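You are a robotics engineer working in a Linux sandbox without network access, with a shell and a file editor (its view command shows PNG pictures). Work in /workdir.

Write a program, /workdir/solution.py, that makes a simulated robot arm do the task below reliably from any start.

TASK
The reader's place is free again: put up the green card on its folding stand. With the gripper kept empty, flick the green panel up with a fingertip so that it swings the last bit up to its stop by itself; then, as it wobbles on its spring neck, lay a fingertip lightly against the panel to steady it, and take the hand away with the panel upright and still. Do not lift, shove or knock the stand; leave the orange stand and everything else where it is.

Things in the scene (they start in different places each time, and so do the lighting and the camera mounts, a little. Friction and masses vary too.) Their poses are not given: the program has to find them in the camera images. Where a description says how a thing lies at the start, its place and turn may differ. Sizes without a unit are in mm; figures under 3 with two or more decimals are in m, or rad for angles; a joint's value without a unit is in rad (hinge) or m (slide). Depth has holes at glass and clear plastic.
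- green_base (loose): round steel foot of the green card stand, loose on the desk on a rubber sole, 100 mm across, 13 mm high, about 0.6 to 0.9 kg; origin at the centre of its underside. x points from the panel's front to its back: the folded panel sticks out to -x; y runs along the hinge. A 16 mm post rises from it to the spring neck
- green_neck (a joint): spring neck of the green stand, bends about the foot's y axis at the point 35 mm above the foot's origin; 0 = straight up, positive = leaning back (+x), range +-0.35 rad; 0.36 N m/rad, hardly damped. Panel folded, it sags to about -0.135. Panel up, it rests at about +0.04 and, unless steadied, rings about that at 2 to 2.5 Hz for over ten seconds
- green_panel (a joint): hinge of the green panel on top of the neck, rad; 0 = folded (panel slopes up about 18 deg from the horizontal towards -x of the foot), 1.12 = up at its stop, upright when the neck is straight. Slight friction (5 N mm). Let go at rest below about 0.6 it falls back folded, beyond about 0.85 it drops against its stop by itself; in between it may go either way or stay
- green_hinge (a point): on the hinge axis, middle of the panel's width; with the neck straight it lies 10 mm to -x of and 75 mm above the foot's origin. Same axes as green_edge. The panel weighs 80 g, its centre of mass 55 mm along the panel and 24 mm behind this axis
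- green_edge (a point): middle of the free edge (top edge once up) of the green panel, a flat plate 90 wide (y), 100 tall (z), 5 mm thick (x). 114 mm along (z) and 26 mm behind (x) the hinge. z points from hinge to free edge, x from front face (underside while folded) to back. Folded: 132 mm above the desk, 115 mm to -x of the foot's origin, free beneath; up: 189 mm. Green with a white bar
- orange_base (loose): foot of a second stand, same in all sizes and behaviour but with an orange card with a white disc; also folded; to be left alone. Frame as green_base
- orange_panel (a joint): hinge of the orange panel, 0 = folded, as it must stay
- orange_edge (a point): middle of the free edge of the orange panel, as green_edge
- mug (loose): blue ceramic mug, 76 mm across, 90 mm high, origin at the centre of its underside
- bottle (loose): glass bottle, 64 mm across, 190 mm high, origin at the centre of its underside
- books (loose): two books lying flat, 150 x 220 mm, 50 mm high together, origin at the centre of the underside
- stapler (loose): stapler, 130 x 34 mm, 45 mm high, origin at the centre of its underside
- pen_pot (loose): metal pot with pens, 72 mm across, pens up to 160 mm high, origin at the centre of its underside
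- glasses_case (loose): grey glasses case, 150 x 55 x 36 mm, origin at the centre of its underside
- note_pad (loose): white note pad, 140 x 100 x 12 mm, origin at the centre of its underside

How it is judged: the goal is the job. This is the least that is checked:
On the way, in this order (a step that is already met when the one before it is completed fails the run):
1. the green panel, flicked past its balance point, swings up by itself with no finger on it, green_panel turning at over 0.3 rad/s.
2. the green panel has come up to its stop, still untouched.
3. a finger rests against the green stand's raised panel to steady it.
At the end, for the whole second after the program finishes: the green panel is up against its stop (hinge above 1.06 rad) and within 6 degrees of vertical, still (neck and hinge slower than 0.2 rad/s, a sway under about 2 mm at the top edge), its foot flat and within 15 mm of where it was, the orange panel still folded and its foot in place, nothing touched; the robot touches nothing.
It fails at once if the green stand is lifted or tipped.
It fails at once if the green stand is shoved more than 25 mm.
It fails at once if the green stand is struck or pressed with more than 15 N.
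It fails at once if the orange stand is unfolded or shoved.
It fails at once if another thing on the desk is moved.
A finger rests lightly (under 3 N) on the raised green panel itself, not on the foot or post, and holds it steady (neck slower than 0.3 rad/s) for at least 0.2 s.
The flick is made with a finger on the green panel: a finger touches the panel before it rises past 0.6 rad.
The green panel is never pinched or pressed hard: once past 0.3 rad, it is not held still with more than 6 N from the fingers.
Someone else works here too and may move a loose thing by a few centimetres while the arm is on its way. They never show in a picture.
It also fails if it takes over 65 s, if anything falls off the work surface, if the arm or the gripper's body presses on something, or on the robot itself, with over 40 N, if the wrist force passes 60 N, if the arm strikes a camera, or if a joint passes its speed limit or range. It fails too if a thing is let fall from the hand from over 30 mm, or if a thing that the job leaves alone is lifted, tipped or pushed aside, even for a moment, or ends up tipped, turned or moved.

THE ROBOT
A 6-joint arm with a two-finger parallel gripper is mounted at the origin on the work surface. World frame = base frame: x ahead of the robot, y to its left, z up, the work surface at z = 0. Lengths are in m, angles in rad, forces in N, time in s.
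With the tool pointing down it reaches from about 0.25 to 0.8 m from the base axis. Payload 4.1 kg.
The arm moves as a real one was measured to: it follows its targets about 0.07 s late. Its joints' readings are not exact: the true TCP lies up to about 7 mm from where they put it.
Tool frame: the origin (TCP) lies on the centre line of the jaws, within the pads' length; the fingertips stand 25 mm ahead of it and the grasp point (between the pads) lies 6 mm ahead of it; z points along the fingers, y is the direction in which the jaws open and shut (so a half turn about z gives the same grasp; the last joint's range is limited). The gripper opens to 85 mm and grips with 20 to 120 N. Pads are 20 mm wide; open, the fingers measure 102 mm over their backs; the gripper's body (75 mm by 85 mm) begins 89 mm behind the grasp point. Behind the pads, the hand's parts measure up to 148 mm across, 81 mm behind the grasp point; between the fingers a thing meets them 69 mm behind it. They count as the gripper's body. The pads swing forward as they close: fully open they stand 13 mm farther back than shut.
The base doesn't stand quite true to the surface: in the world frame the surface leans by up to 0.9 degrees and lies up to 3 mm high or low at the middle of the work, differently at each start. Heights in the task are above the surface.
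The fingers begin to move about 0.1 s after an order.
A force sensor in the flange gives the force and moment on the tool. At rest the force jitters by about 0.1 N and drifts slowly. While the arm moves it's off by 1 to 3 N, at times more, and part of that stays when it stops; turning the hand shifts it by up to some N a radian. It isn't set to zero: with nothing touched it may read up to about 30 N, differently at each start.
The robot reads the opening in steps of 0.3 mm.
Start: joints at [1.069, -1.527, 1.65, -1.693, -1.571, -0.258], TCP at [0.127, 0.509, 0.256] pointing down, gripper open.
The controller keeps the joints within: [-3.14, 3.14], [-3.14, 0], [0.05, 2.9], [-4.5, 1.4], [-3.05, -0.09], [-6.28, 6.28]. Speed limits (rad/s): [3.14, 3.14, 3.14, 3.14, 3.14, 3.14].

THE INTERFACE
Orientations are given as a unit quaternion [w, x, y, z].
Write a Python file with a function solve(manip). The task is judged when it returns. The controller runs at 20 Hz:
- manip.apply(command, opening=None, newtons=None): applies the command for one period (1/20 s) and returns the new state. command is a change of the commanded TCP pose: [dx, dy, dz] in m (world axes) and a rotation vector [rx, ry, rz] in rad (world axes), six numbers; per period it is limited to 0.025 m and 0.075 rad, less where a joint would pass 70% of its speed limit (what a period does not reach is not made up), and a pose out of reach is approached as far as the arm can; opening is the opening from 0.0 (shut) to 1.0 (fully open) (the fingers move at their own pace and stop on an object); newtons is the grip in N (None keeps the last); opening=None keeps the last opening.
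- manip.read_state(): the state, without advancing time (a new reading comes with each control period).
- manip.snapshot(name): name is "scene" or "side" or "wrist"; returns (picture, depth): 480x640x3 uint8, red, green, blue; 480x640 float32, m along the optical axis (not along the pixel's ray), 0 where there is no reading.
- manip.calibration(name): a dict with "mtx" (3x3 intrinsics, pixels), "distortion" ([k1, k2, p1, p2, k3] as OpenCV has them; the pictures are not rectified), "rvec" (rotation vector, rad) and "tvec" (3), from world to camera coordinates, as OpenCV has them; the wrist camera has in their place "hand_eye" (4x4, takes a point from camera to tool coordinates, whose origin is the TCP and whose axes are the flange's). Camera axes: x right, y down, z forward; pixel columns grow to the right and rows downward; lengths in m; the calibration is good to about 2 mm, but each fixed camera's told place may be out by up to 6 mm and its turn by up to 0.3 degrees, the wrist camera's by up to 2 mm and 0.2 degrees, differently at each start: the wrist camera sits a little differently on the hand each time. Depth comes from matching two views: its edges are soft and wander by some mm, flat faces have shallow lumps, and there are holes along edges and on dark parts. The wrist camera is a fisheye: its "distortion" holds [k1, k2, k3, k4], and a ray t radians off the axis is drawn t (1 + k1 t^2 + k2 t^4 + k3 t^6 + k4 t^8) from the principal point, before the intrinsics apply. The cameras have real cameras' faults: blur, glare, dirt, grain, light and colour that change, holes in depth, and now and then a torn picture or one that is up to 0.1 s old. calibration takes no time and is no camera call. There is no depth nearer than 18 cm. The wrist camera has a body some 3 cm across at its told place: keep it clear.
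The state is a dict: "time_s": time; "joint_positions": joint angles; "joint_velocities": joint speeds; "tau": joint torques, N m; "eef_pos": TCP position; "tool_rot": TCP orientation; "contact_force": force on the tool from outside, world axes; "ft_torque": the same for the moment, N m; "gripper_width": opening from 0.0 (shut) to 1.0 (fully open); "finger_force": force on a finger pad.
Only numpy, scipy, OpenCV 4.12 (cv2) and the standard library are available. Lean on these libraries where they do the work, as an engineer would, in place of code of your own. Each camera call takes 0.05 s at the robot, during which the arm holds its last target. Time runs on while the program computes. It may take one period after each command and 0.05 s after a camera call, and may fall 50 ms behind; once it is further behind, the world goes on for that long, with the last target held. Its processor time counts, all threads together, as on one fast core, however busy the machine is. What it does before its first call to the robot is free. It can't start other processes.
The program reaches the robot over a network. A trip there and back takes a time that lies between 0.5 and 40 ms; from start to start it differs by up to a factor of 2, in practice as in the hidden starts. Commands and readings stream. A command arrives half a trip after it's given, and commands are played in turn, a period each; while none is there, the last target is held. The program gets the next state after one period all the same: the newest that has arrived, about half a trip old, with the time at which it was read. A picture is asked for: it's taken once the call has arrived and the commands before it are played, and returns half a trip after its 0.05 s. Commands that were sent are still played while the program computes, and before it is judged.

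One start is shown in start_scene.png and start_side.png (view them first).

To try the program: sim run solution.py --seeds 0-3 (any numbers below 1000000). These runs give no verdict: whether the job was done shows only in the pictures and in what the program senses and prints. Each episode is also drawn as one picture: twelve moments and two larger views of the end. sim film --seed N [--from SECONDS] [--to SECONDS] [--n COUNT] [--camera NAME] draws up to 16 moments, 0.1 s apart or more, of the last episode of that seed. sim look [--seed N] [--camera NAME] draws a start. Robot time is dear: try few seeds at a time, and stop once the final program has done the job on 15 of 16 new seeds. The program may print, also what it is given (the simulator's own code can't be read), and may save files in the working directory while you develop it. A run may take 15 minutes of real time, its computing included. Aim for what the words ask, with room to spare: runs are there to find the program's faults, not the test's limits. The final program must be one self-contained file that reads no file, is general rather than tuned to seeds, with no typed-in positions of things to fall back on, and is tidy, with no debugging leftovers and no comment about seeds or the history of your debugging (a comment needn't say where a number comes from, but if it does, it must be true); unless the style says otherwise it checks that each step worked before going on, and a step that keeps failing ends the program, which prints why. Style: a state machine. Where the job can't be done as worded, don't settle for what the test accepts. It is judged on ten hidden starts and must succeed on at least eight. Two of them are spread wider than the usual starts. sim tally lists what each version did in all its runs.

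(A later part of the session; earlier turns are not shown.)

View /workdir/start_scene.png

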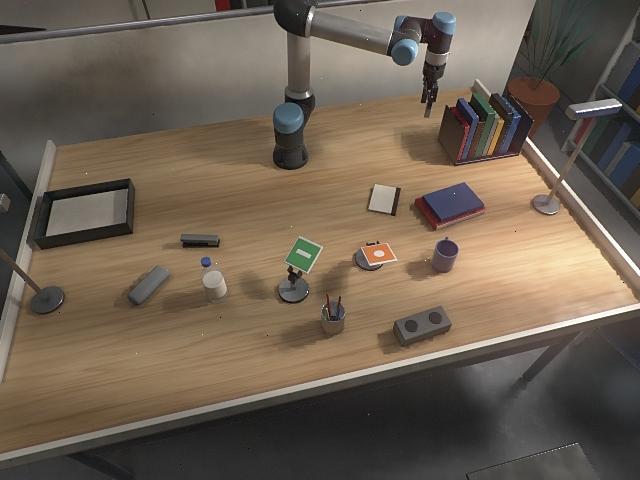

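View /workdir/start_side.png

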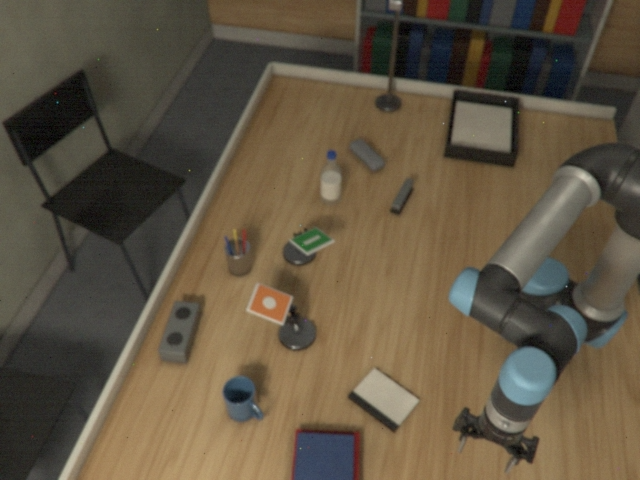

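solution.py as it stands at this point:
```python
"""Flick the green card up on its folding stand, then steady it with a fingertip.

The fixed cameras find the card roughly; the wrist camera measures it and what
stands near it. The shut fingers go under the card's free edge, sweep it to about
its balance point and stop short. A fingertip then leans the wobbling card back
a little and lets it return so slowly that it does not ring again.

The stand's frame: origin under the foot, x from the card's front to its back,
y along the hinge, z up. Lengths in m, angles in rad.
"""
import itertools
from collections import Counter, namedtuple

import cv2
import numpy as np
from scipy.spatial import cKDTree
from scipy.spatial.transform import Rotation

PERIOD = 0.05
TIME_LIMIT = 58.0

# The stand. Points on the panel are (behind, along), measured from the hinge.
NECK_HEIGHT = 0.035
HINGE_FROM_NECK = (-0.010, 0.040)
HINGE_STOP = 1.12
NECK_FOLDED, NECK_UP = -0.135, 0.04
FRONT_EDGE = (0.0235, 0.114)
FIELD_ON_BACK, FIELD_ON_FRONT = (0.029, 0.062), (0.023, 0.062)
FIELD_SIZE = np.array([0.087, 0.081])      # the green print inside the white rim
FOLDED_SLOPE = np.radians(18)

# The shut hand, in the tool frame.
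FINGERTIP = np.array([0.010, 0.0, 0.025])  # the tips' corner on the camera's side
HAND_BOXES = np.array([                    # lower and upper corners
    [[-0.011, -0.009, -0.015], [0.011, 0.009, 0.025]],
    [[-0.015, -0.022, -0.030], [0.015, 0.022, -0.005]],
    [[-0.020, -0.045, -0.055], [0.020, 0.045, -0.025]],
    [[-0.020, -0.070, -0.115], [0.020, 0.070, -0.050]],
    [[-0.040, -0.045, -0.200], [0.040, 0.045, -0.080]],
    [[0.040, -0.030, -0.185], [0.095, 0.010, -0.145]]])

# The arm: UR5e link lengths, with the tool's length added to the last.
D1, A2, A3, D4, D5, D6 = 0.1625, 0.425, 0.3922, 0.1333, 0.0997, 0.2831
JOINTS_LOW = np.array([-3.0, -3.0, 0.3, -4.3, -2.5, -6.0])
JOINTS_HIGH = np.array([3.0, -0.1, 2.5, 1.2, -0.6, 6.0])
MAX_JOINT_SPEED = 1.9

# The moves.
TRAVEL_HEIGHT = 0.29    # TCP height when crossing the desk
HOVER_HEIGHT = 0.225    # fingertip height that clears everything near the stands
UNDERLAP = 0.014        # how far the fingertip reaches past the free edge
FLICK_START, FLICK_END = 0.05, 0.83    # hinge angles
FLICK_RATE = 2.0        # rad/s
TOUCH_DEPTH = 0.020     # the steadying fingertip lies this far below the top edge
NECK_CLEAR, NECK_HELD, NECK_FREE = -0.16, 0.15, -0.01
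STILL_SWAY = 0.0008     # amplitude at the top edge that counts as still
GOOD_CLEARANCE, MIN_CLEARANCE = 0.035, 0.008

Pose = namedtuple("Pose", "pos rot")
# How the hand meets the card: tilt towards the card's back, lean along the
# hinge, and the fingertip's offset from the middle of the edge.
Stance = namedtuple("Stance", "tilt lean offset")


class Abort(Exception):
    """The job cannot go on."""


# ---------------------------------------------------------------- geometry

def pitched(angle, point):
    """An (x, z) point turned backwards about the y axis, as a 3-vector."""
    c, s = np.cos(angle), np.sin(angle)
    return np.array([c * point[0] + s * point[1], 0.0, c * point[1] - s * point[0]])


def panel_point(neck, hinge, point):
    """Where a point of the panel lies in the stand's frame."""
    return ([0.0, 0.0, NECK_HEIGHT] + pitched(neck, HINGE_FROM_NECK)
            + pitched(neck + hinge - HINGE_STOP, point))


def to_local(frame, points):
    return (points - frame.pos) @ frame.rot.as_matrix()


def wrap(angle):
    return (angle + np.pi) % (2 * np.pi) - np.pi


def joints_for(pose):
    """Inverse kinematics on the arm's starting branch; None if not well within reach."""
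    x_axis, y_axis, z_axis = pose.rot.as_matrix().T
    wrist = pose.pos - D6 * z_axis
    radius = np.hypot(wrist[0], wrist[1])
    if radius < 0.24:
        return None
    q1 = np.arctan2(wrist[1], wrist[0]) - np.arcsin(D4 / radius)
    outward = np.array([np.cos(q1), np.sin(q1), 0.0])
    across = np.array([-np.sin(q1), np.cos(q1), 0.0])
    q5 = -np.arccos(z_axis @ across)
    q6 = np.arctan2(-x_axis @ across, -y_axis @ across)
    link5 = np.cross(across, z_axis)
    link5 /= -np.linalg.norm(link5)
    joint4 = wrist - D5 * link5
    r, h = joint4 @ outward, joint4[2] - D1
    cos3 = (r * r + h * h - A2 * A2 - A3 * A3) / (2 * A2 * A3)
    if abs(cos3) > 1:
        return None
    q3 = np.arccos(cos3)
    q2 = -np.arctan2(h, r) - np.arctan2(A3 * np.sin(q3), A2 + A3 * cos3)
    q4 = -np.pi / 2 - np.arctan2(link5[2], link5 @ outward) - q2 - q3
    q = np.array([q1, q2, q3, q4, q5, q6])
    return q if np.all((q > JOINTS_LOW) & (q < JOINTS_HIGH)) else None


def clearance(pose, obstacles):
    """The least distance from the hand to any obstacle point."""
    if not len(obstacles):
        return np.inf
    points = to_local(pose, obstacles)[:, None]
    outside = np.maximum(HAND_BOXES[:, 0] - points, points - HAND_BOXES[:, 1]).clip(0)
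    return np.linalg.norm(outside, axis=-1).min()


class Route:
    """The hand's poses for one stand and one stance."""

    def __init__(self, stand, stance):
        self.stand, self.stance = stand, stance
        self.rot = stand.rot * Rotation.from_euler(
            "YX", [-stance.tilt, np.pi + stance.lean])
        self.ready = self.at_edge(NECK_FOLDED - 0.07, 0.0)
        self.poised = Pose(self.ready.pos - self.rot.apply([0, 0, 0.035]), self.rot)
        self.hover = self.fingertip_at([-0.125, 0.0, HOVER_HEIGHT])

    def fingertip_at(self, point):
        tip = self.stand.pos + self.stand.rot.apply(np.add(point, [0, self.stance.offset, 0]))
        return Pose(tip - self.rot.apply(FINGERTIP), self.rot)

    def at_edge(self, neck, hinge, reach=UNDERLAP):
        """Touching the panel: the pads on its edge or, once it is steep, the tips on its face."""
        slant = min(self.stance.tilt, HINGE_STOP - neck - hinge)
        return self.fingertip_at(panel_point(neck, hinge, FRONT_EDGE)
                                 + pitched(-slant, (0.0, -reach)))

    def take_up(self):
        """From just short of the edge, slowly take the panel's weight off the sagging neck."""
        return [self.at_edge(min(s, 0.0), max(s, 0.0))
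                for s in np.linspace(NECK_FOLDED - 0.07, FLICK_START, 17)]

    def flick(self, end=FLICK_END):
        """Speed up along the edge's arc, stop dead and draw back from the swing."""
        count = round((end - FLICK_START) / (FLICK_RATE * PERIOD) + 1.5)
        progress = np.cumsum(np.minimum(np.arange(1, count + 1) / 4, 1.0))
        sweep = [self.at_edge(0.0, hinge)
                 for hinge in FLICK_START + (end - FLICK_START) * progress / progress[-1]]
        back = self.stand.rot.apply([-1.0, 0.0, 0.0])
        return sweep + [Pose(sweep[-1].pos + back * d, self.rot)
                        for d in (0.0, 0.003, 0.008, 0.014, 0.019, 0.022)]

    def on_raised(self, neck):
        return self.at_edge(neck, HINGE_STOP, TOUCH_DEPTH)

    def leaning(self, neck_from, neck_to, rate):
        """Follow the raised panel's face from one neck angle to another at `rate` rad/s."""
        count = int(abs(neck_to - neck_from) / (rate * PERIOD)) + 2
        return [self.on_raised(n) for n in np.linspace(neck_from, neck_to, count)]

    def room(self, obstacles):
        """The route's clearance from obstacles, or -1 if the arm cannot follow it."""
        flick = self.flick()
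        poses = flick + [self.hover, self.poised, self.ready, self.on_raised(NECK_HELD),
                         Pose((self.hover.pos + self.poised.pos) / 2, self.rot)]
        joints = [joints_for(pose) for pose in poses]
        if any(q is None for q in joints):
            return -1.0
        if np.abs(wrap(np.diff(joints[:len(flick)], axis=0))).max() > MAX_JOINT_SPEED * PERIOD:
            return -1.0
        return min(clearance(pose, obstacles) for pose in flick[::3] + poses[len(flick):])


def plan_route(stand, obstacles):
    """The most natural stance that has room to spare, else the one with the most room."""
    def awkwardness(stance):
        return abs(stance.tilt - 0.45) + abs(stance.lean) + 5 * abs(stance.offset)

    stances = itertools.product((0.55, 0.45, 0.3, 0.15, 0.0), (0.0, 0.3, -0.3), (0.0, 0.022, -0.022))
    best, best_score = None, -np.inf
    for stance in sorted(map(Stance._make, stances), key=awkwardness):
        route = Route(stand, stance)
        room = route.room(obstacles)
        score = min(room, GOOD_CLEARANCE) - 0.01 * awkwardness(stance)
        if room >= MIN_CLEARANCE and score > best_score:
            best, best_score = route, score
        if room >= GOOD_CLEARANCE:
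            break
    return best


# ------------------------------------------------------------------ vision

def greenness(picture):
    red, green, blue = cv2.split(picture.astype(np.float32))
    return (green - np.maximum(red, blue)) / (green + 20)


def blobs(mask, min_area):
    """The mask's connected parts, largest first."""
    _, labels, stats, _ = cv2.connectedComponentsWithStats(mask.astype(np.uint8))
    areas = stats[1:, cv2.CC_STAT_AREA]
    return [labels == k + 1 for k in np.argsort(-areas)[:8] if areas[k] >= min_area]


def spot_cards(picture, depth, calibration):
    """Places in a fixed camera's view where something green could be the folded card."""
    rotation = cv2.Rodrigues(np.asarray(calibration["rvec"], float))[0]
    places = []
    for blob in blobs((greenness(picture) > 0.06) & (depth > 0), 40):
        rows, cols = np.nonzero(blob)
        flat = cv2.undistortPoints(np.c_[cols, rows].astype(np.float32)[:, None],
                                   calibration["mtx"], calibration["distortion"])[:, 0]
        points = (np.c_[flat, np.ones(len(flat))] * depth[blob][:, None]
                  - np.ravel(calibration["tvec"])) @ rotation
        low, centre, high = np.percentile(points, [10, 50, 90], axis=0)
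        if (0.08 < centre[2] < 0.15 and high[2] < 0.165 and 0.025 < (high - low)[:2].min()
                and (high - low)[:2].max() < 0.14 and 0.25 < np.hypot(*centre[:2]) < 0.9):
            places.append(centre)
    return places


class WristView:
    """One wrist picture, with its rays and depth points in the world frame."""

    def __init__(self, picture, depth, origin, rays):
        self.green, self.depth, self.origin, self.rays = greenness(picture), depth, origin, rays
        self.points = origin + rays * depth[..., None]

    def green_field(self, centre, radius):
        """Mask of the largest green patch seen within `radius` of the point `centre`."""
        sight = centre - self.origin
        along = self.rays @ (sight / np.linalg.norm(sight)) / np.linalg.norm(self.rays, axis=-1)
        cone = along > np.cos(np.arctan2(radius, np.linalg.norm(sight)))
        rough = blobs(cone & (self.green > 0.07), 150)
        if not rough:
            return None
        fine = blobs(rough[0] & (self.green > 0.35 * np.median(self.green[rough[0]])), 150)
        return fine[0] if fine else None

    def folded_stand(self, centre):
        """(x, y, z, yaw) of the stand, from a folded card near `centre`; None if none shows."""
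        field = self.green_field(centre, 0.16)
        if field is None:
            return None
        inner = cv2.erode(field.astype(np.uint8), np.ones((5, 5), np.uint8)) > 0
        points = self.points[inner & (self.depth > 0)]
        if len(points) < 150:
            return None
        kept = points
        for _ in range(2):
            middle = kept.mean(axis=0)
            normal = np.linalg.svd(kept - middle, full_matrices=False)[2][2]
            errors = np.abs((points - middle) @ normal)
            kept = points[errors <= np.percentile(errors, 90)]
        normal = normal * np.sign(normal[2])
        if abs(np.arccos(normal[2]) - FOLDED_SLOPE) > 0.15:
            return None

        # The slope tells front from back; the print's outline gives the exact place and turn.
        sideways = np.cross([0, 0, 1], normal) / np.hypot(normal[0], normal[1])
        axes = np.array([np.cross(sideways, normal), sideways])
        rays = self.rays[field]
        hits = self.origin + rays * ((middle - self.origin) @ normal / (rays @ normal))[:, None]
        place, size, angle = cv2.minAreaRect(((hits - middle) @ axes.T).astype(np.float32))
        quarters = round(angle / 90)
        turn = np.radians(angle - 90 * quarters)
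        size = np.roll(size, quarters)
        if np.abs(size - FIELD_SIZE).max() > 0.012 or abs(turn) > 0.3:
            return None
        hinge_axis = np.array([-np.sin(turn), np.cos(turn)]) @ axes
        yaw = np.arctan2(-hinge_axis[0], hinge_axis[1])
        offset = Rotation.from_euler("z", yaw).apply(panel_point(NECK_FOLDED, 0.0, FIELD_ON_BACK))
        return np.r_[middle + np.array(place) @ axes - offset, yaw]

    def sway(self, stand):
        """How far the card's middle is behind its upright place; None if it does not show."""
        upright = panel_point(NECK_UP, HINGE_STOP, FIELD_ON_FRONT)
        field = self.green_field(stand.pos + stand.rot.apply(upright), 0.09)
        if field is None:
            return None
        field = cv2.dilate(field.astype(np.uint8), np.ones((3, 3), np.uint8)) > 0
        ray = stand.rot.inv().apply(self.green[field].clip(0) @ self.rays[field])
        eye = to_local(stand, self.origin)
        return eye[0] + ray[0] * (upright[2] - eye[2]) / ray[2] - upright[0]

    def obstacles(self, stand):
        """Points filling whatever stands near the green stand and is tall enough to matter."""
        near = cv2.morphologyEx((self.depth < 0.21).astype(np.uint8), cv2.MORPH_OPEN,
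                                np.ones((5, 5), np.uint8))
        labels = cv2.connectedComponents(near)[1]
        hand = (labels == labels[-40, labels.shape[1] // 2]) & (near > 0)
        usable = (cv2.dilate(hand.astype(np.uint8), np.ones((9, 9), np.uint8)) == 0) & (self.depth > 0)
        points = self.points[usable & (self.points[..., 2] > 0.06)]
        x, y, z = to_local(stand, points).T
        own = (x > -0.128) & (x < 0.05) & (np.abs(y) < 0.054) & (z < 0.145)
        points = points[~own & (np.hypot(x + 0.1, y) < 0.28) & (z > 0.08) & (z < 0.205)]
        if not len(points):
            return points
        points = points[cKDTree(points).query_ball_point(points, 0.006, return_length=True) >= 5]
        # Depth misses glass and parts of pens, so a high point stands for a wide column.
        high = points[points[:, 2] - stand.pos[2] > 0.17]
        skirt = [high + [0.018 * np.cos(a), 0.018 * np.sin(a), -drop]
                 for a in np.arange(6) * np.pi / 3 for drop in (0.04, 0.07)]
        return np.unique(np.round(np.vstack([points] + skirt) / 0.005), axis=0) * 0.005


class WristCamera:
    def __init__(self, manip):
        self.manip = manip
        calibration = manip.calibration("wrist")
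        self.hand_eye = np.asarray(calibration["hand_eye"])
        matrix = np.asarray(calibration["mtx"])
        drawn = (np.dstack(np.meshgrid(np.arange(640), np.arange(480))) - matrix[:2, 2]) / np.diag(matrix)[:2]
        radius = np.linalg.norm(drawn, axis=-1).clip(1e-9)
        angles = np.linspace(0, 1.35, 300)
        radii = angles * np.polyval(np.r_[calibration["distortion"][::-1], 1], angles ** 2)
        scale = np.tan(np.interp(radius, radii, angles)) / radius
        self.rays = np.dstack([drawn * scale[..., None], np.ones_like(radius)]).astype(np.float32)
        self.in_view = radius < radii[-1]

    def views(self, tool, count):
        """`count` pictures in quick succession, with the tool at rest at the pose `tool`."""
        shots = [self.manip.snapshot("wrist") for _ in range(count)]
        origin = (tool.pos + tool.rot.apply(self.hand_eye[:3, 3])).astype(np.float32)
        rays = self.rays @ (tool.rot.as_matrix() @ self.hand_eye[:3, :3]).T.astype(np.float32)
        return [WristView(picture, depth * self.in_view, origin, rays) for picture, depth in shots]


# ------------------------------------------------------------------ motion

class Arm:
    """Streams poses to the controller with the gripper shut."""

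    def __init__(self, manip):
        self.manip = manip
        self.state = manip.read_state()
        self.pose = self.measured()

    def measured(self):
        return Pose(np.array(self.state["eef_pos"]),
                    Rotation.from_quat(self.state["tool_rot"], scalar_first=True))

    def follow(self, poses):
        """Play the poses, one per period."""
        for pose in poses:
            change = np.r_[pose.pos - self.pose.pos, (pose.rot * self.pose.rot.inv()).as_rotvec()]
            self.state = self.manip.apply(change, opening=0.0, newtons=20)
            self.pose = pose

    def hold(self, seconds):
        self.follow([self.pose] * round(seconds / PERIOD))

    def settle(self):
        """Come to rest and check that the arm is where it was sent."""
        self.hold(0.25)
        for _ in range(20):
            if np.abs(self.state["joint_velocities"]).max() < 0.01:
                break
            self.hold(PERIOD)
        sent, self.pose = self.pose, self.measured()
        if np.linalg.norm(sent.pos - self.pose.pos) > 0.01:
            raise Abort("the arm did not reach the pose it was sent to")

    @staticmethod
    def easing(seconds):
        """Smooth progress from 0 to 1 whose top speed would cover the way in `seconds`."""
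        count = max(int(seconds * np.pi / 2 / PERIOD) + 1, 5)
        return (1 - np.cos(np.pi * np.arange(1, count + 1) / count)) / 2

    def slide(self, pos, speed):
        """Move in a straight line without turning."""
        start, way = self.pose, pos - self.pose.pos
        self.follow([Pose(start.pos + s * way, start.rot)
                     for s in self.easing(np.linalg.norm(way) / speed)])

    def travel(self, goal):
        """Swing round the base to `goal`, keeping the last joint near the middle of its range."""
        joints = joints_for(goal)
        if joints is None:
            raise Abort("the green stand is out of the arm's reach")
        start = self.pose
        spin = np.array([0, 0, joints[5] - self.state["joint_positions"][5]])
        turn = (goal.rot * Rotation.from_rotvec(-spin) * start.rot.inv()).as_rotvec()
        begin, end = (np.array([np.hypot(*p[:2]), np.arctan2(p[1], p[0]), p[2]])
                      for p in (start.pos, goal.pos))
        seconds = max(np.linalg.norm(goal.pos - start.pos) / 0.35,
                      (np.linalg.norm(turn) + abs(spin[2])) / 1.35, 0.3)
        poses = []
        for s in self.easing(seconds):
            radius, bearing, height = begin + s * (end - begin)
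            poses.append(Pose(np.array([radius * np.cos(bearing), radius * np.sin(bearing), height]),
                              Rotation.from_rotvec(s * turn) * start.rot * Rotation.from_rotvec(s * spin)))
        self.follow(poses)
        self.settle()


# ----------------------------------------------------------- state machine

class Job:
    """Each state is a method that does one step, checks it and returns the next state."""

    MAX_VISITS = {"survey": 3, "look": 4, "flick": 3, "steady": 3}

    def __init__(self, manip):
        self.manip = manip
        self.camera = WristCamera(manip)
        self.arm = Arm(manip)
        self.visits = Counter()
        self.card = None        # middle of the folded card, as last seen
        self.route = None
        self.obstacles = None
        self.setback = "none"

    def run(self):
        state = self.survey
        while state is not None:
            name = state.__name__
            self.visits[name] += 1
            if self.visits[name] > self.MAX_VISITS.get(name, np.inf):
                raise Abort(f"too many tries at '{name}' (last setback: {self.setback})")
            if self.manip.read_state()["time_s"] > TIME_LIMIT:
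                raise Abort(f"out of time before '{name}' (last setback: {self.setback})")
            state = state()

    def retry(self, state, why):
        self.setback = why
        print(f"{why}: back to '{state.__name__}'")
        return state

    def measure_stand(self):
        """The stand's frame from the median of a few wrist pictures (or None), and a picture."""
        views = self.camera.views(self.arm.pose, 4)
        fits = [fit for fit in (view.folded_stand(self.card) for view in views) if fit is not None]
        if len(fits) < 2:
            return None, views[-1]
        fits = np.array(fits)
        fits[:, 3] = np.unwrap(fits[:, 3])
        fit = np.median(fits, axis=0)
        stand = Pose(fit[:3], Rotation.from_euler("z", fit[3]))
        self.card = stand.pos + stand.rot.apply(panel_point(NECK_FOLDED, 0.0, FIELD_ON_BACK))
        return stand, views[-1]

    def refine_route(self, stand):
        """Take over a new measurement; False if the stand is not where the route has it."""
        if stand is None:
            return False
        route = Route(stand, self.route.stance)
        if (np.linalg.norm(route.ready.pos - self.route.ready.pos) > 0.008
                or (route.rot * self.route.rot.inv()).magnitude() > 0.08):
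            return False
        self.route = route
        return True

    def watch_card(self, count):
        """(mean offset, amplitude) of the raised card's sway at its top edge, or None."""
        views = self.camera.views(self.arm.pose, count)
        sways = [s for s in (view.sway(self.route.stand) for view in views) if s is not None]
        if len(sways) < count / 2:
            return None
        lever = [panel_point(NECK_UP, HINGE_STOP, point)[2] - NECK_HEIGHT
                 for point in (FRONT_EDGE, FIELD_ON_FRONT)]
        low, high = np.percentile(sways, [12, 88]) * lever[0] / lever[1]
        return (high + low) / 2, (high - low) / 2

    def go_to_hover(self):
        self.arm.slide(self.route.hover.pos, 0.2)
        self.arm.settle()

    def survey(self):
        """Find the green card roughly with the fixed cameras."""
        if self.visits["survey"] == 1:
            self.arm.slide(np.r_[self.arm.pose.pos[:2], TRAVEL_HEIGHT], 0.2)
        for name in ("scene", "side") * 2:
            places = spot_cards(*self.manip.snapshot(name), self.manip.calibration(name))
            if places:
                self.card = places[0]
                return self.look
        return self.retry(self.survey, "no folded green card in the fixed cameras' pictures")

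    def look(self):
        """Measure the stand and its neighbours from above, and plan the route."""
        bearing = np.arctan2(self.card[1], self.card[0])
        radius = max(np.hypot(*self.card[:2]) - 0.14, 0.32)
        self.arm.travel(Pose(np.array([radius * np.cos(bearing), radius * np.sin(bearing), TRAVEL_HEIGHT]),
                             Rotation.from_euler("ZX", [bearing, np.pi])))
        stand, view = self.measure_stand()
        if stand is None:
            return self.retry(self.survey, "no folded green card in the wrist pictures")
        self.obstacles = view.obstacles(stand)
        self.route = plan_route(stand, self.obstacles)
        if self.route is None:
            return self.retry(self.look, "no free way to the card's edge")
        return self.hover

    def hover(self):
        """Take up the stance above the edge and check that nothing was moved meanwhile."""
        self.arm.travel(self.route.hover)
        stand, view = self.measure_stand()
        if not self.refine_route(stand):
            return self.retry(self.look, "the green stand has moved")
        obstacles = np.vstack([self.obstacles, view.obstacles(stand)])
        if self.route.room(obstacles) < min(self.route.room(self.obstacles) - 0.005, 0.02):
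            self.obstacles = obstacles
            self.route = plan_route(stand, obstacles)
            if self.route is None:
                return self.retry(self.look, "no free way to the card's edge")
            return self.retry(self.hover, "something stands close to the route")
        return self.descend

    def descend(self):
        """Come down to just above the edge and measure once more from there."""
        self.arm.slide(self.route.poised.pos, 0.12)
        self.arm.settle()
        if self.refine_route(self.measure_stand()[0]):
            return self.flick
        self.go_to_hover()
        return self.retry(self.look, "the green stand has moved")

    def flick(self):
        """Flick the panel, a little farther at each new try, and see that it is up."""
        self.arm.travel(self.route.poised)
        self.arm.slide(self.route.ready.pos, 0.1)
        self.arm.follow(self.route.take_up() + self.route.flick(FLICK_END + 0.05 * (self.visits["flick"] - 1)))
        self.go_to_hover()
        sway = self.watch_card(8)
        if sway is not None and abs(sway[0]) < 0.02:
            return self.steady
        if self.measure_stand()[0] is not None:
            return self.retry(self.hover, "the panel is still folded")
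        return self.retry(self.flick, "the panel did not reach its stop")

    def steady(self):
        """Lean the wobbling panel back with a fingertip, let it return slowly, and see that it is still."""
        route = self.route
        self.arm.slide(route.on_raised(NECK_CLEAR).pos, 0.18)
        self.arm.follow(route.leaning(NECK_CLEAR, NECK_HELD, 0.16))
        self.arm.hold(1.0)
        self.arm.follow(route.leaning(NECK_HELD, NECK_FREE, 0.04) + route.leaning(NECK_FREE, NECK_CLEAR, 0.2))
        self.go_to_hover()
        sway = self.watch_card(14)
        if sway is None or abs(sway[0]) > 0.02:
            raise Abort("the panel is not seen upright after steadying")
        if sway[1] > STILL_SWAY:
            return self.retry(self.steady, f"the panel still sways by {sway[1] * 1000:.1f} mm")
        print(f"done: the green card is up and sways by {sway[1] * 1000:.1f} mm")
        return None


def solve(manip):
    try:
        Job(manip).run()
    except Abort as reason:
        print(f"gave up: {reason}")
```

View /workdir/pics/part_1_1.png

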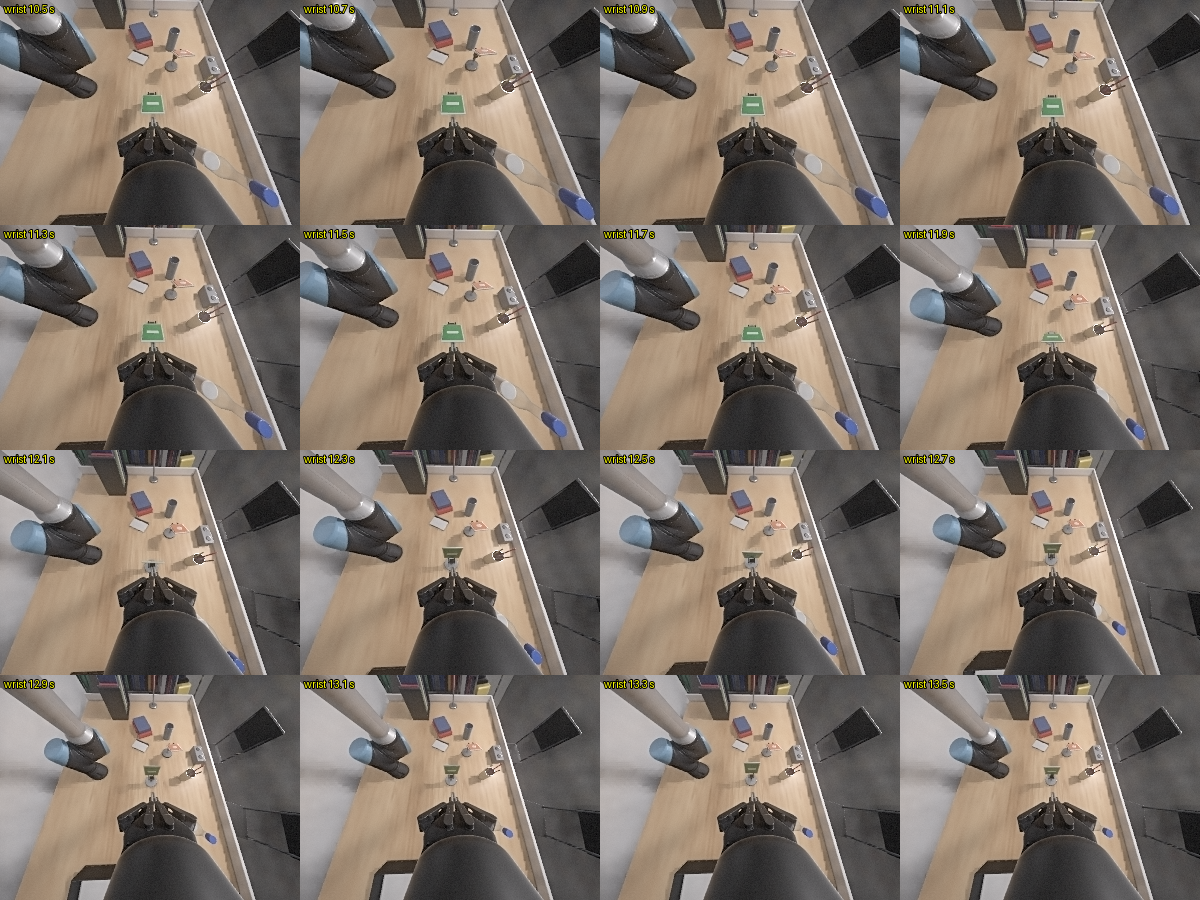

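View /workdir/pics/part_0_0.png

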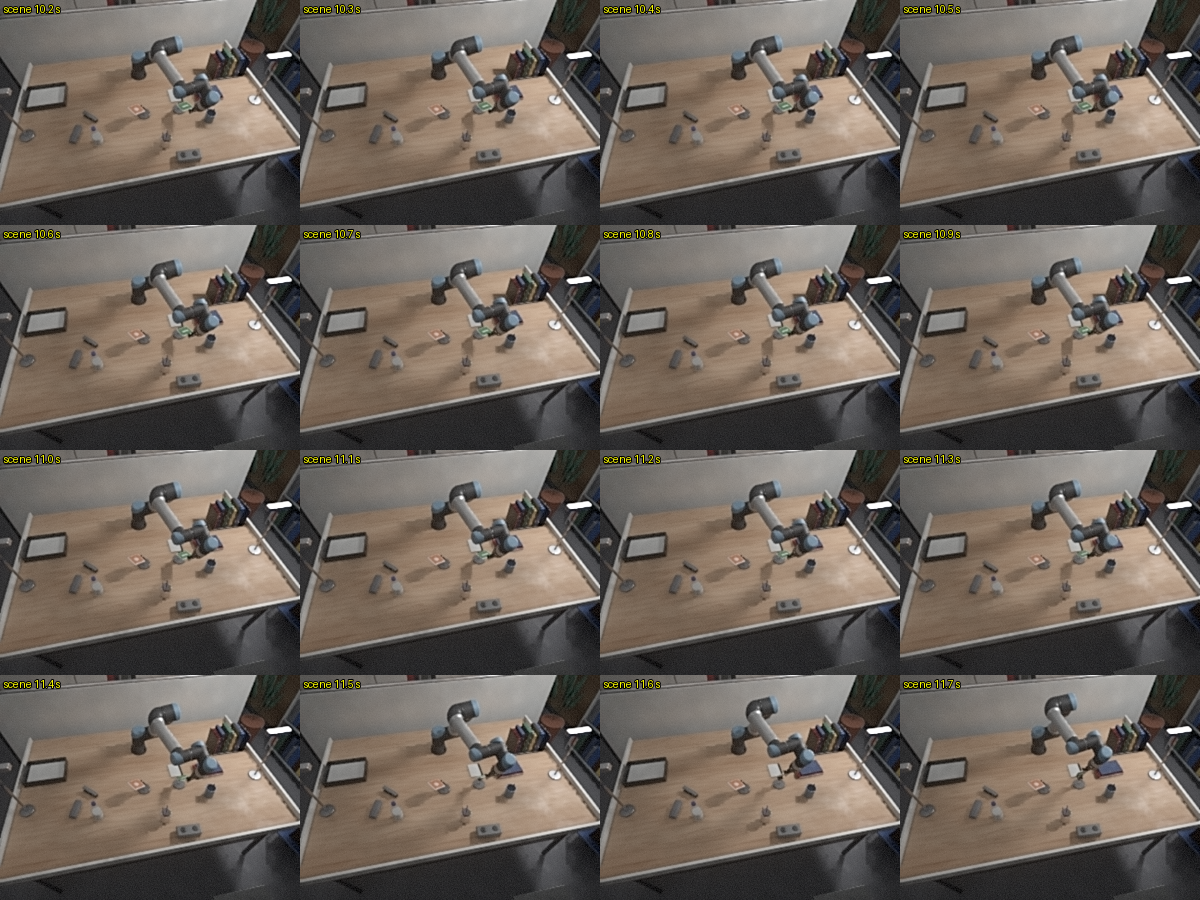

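```bash
cd /workdir; python3 - <<'E'
s=open('solution.py').read()
a=s.index('    def sway(self, stand):');b=s.index('    def obstacles(self')
s=s[:a]+'''    def sway(self, stand):
        """How far the card's top is behind its upright place; None if no raised card shows.

        This goes by depth: seen at a slant, the glossy card mirrors the desk's colour.
        """
        points = self.points[(self.depth > 0) & (self.points[..., 2] > stand.pos[2] + 0.13)]
        x, y, z = to_local(stand, points).T
        top = panel_point(NECK_UP, HINGE_STOP, FRONT_EDGE)
        card = (np.abs(x - top[0]) < 0.07) & (np.abs(y) < 0.035) & (z > 0.145) & (z < 0.2)
        if card.sum() < 60:
            return None
        behind = x[card] - top[0] + NECK_UP * (top[2] - z[card])
        return trim_mean(behind * (top[2] - NECK_HEIGHT) / (z[card] - NECK_HEIGHT), 0.2)

'''+s[b:]
s=s.replace("import Rotation\n","import Rotation\nfrom scipy.stats import trim_mean\n")
s=s.replace("FIELD_ON_BACK, FIELD_ON_FRONT = (0.029, 0.062), (0.023, 0.062)","FIELD_ON_BACK = (0.029, 0.062)")
a=s.index('        lever = [');b=s.index('        return (high + low)')
s=s[:a]+"        low, high = np.percentile(sways, [12, 88])\n"+s[b:]
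s=s.replace("def refine_route(self, stand):","def refine_route(self, stand, tolerance):").replace("self.route.ready.pos) > 0.008","self.route.ready.pos) > tolerance")
s=s.replace("self.refine_route(stand):","self.refine_route(stand, 0.018):").replace("self.refine_route(self.measure_stand()[0])","self.refine_route(self.measure_stand()[0], 0.008)")
open('solution.py','w').write(s)
w=open('wrap.txt').read()
w=w.replace("s.shots.append((n,s.m.read_state(),r))","s.shots.append((n,s.m.read_state(),r[0][100:300,220:420].copy(),r[1][100:300,220:420].astype(np.float16)))")
open('wrap.txt','w').write(w)
E
cat > diag.txt <<'E'
_f=Arm.follow
def f(self,poses):
    if len(poses)>25 and abs(np.linalg.norm(poses[-1].pos-poses[-2].pos)-.003)<1e-6:
        _f(self,poses[:-6])
        for k in range(8): self.manip.snapshot('wrist')
        _f(self,poses[-6:])
    elif len(poses)==20 and poses[0] is poses[-1]:
        for k in range(8): self.manip.snapshot('wrist')
        _f(self,poses[:10])
    else:_f(self,poses)
Arm.follow=f
E
cat solution.py wrap.txt diag.txt > dbg.py; sim run dbg.py --seeds 1
(sed 's/(0.55, 0.45, 0.3, 0.15, 0.0), /(0.0,), /' solution.py; cat wrap.txt diag.txt) > dbg.py;  sim run dbg.py --seeds 3
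cat > show.py <<'E'
import pickle,sys,cv2,numpy as np
o=[]
for f in sys.argv[1:]:
    S=[s for s in pickle.load(open(f,'rb'))['shots'] if s[0]=='wrist']
    def im(s):
        I=cv2.resize(s[2][...,::-1],(240,240));cv2.putText(I,'%.2f'%s[1]['time_s'],(3,14),0,.5,(0,0,255));return I
    D=lambda s:cv2.resize(cv2.applyColorMap(np.clip(s[3].astype(float)/.5*255,0,255).astype(np.uint8),2),(240,240))
    o+=[np.hstack([im(s) for s in S[12:20]]),np.hstack([im(s) for s in S[28:34]]+[im(S[-1]),D(S[-1])])]
cv2.imwrite('m.png',np.vstack(o))
E
python3 show.py data/r_*
```

View /workdir/m.png

```text
seed 1: ran (27.02 s, 0.42 s of it while the program computed)
  peaks (forces smoothed over 0.04 s; joint_speed as a share of its limit): {'wrist_N': 2.81, 'joint_speed': 0.34}
  printed:
    0.0 survey | 
    0.4 look | [ 0.4562 -0.0986  0.0063] 1.546 (0.45, 0.0, 0.0) room 0.181
    3.9 hover | [ 0.4586 -0.1017  0.0039] 1.548 (0.45, 0.0, 0.0) room 0.176
    7.6 descend | [ 0.4586 -0.1013  0.0034] 1.548 (0.45, 0.0, 0.0) room 0.176
    9.3 flick | -9.2 -16.6 -5.7 12.7 15.3 1.4 -15.0 -14.1 
    14.3 steady | -0.3 0.2 0.2 0.2 -0.1 -0.3 -0.1 0.1 0.2 -0.1 -0.2 -0.3 0.1 0.2 done: the green card is up and sways by 0.2 mm
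seed 1 drawn, picture: /workdir/pics/film_12_1.png
1 run
seed 3: ran (26.51 s, 0.46 s of it while the program computed)
  peaks (forces smoothed over 0.04 s; joint_speed as a share of its limit): {'wrist_N': 3.04, 'joint_speed': 0.38}
  printed:
    0.0 survey | 
    0.4 look | [ 0.4671 -0.2291  0.0016] -2.199 (0.0, 0.0, 0.0) room 0.098
    4.0 hover | [ 0.4685 -0.2249  0.0009] -2.199 (0.0, 0.0, 0.0) room 0.093
    7.3 descend | [ 0.4681 -0.2252  0.0007] -2.201 (0.0, 0.0, 0.0) room 0.093
    9.0 flick | 3.4 -11.9 -14.6 -2.0 13.7 16.8 4.3 -11.1 
    14.0 steady | 1.2 0.8 0.8 0.7 1.0 1.2 1.2 0.7 0.6 0.6 1.2 1.2 1.1 0.9 done: the green card is up and sways by 0.3 mm
seed 3 drawn, picture: /workdir/pics/film_13_3.png
1 run
```

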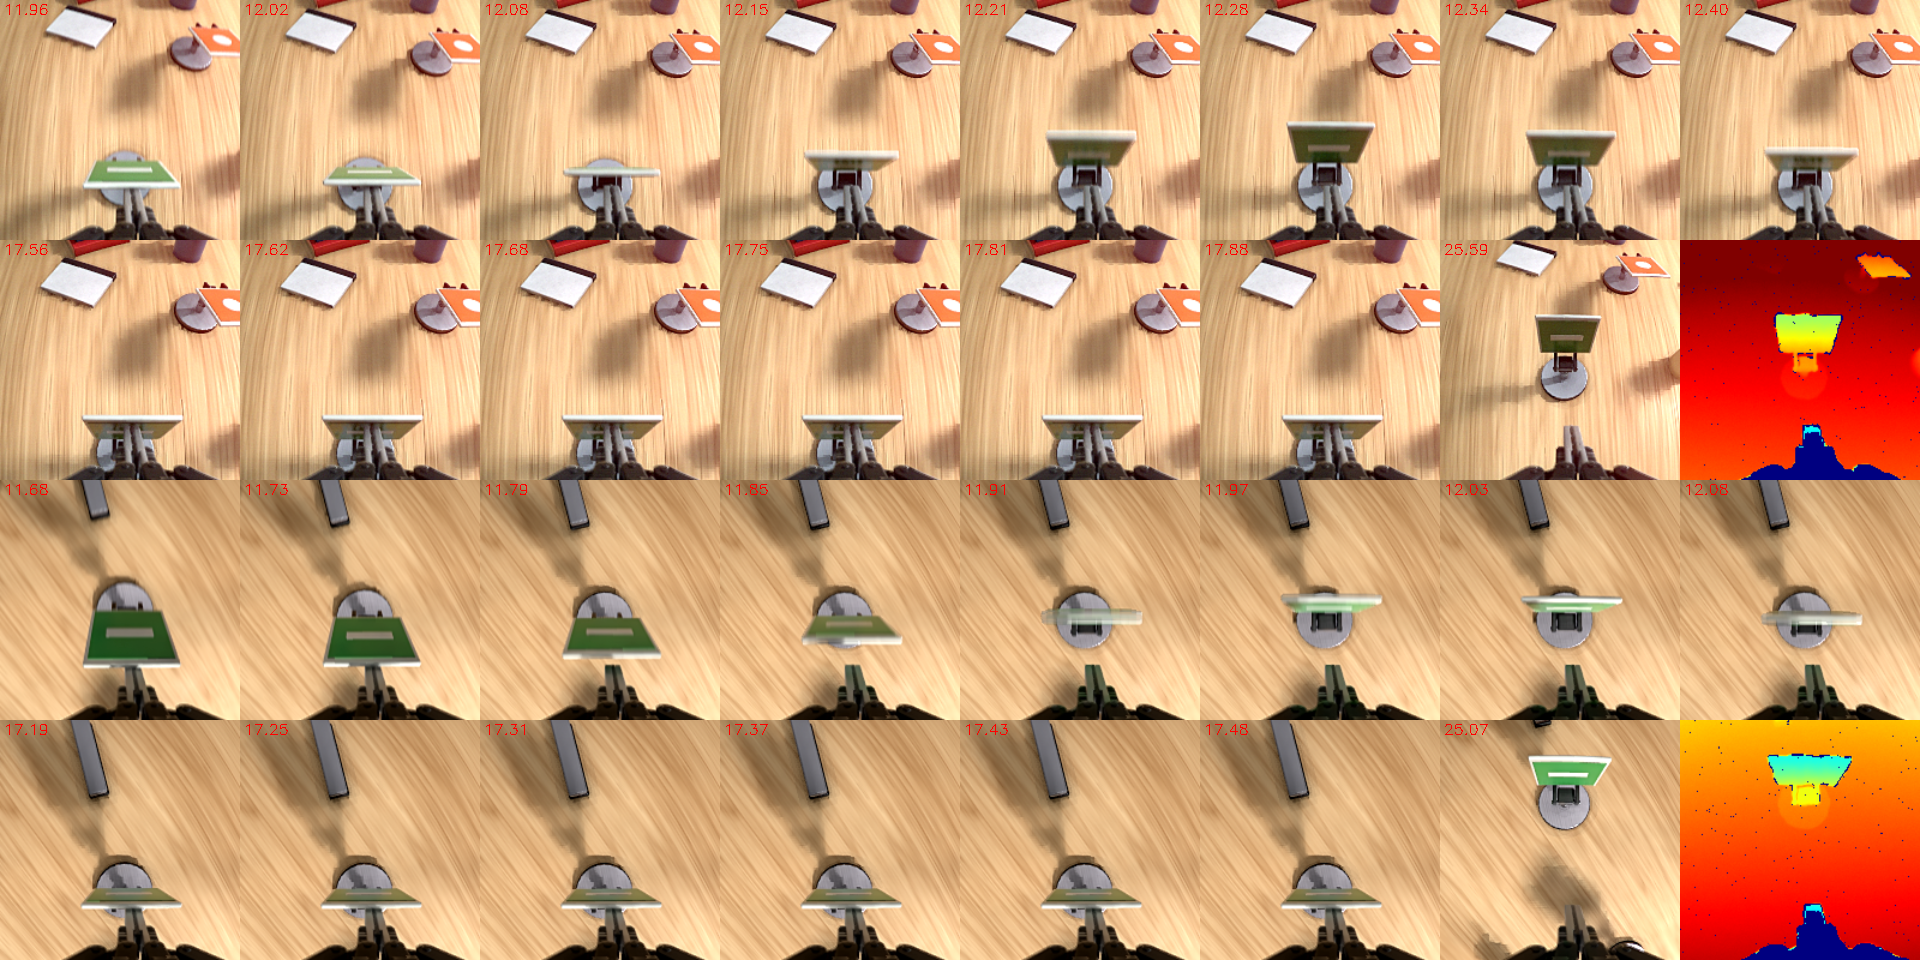

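```bash
cd /workdir; rm data/r_*; cat solution.py wrap.txt > dbg.py; sim run dbg.py --seeds 4-9; sim run dbg.py --seeds 2
```

```text
seed 4: ran (26.57 s, 0.56 s of it while the program computed)
  peaks (forces smoothed over 0.04 s; joint_speed as a share of its limit): {'wrist_N': 3.03, 'joint_speed': 0.35}
  printed:
    0.0 survey | 
    0.4 look | [0.6375 0.1023 0.0037] 2.119 (0.45, 0.0, 0.022) room 0.038
    3.8 hover | [0.6392 0.105  0.0019] 2.123 (0.45, 0.0, 0.022) room 0.034
    7.6 descend | [0.6387 0.1049 0.002 ] 2.124 (0.45, 0.0, 0.022) room 0.034
    9.4 flick | 16.8 12.6 -5.9 -16.4 -10.8 8.0 17.1 9.2 
    13.9 steady | 0.2 -0.0 -0.3 0.1 0.2 0.1 0.1 -0.1 -0.1 0.0 0.4 0.2 0.0 -0.1 done: the green card is up and sways by 0.2 mm
seed 5: ran (27.92 s, 0.4 s of it while the program computed)
  peaks (forces smoothed over 0.04 s; joint_speed as a share of its limit): {'wrist_N': 3.22, 'joint_speed': 0.4}
  printed:
    0.0 survey | 
    0.4 look | [ 0.5665 -0.2251 -0.0017] 2.673 (0.15, 0.0, 0.0) room 0.063
    4.5 hover | [ 0.5675 -0.2186 -0.003 ] 2.673 (0.15, 0.0, 0.0) room 0.068
    9.2 descend | [ 0.5677 -0.2188 -0.0026] 2.674 (0.15, 0.0, 0.0) room 0.068
    10.8 flick | 17.7 12.0 -4.7 -15.7 -10.5 5.6 17.4 12.5 
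    15.4 steady | 0.6 0.8 0.8 0.9 0.7 0.5 0.4 0.8 0.9 0.9 0.5 0.6 0.6 0.7 done: the green card is up and sways by 0.2 mm
seed 6: ran (25.12 s, 0.46 s of it while the program computed)
  peaks (forces smoothed over 0.04 s; joint_speed as a share of its limit): {'wrist_N': 2.91, 'joint_speed': 0.29}
  printed:
    0.0 survey | 
    0.4 look | [0.5609 0.0686 0.0089] 0.91 (0.45, 0.0, 0.0) room 0.107
    3.5 hover | [0.5624 0.0668 0.0077] 0.91 (0.45, 0.0, 0.0) room 0.105
    6.2 descend | [0.5625 0.0673 0.0072] 0.913 (0.45, 0.0, 0.0) room 0.104
    7.9 flick | 14.6 17.0 0.6 -14.4 -13.3 2.3 17.3 13.1 
    12.5 steady | 1.1 0.7 0.4 0.4 0.7 0.9 0.7 0.5 0.3 0.4 0.7 0.7 0.7 0.5 done: the green card is up and sways by 0.2 mm
seed 7: ran (25.08 s, 0.49 s of it while the program computed)
  peaks (forces smoothed over 0.04 s; joint_speed as a share of its limit): {'wrist_N': 2.97, 'joint_speed': 0.29}
  printed:
    0.0 survey | 
    0.4 look | [ 0.5578 -0.0818  0.0053] -0.909 (0.45, 0.0, -0.022) room 0.046
    3.6 hover | [ 0.5576 -0.0785  0.0049] -0.908 (0.45, 0.0, -0.022) room 0.044
    6.2 descend | [ 0.5577 -0.0787  0.0048] -0.909 (0.45, 0.0, -0.022) room 0.044
    8.0 flick | 16.5 14.6 -1.7 -15.1 -11.0 5.5 17.9 13.3 
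    12.5 steady | 0.8 0.7 1.0 1.2 1.0 0.9 0.7 0.8 1.1 1.2 1.1 0.9 0.6 0.7 done: the green card is up and sways by 0.2 mm
seed 8: ran (24.61 s, 0.34 s of it while the program computed)
  peaks (forces smoothed over 0.04 s; joint_speed as a share of its limit): {'wrist_N': 2.95, 'joint_speed': 0.31}
  printed:
    0.0 survey | 
    0.4 look | [0.5492 0.2751 0.0046] 1.495 (0.45, 0.0, 0.0) room 0.093
    3.0 hover | [0.5515 0.2745 0.003 ] 1.495 (0.45, 0.0, 0.0) room 0.091
    5.9 descend | [0.5512 0.2749 0.0026] 1.497 (0.45, 0.0, 0.0) room 0.090
    7.6 flick | 14.6 16.6 2.2 -13.9 -16.1 -2.9 15.2 15.4 
    12.1 steady | -0.0 0.2 0.2 -0.1 -0.3 -0.3 -0.1 0.3 0.2 -0.1 -0.2 -0.3 -0.2 0.4 done: the green card is up and sways by 0.3 mm
seed 9: ran (26.74 s, 0.38 s of it while the program computed)
  peaks (forces smoothed over 0.04 s; joint_speed as a share of its limit): {'wrist_N': 3.24, 'joint_speed': 0.38}
  printed:
    0.0 survey | 
    0.4 look | [ 0.6233 -0.0823  0.003 ] 2.157 (0.3, 0.0, 0.0) room 0.114
    4.2 hover | [ 0.6266 -0.078   0.0008] 2.157 (0.3, 0.0, 0.0) room 0.117
    8.0 descend | [ 0.6267 -0.0782  0.0011] 2.158 (0.3, 0.0, 0.0) room 0.117
    9.7 flick | 17.2 14.6 -1.8 -14.8 -11.2 5.1 17.4 12.9 
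    14.2 steady | 0.5 0.8 1.1 1.0 0.8 0.6 0.5 0.9 1.2 1.0 0.6 0.7 0.8 0.8 done: the green card is up and sways by 0.3 mm
seed 4 drawn, picture: /workdir/pics/film_19_4.png
seed 5 drawn, picture: /workdir/pics/film_19_5.png
seed 6 drawn, picture: /workdir/pics/film_19_6.png
seed 7 drawn, picture: /workdir/pics/film_19_7.png
seed 8 drawn, picture: /workdir/pics/film_19_8.png
seed 9 drawn, picture: /workdir/pics/film_19_9.png
6 run
seed 2: ran (24.88 s, 0.28 s of it while the program computed)
  peaks (forces smoothed over 0.04 s; joint_speed as a share of its limit): {'wrist_N': 2.97, 'joint_speed': 0.3}
  printed:
    0.0 survey | 
    0.4 look | [0.6529 0.2133 0.0057] 1.357 (0.45, 0.0, 0.0) room 0.036
    3.4 hover | [0.6561 0.212  0.0042] 1.357 (0.45, 0.0, 0.0) room 0.035
    6.2 descend | [0.6565 0.2129 0.0036] 1.356 (0.45, 0.0, 0.0) room 0.035
    7.9 flick | 13.4 16.1 2.5 -13.4 -16.5 -3.6 10.6 16.7 
    12.3 steady | -0.3 -0.1 -0.0 -0.4 -0.6 -0.6 -0.1 -0.1 -0.0 -0.3 -0.6 -0.5 -0.3 -0.2 done: the green card is up and sways by 0.3 mm
seed 2 drawn, picture: /workdir/pics/film_20_2.png
1 run
```

View /workdir/pics/film_19_4.png

```bash
cd /workdir; python3 - <<'E'
import pickle,glob,cv2,numpy as np
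from solution import greenness
o=[]
for f in sorted(glob.glob('data/r_*')):
    S=[s for s in pickle.load(open(f,'rb'))['shots'] if s[0]=='wrist']
    o.append(np.vstack([S[k][2][...,::-1] for k in(0,4,8)]+[cv2.cvtColor(np.clip(greenness(S[k][2])*600,0,255).astype(np.uint8),8) for k in(0,4,8)]))
cv2.imwrite('m.png',np.hstack(o))
E
```

View /workdir/m.png

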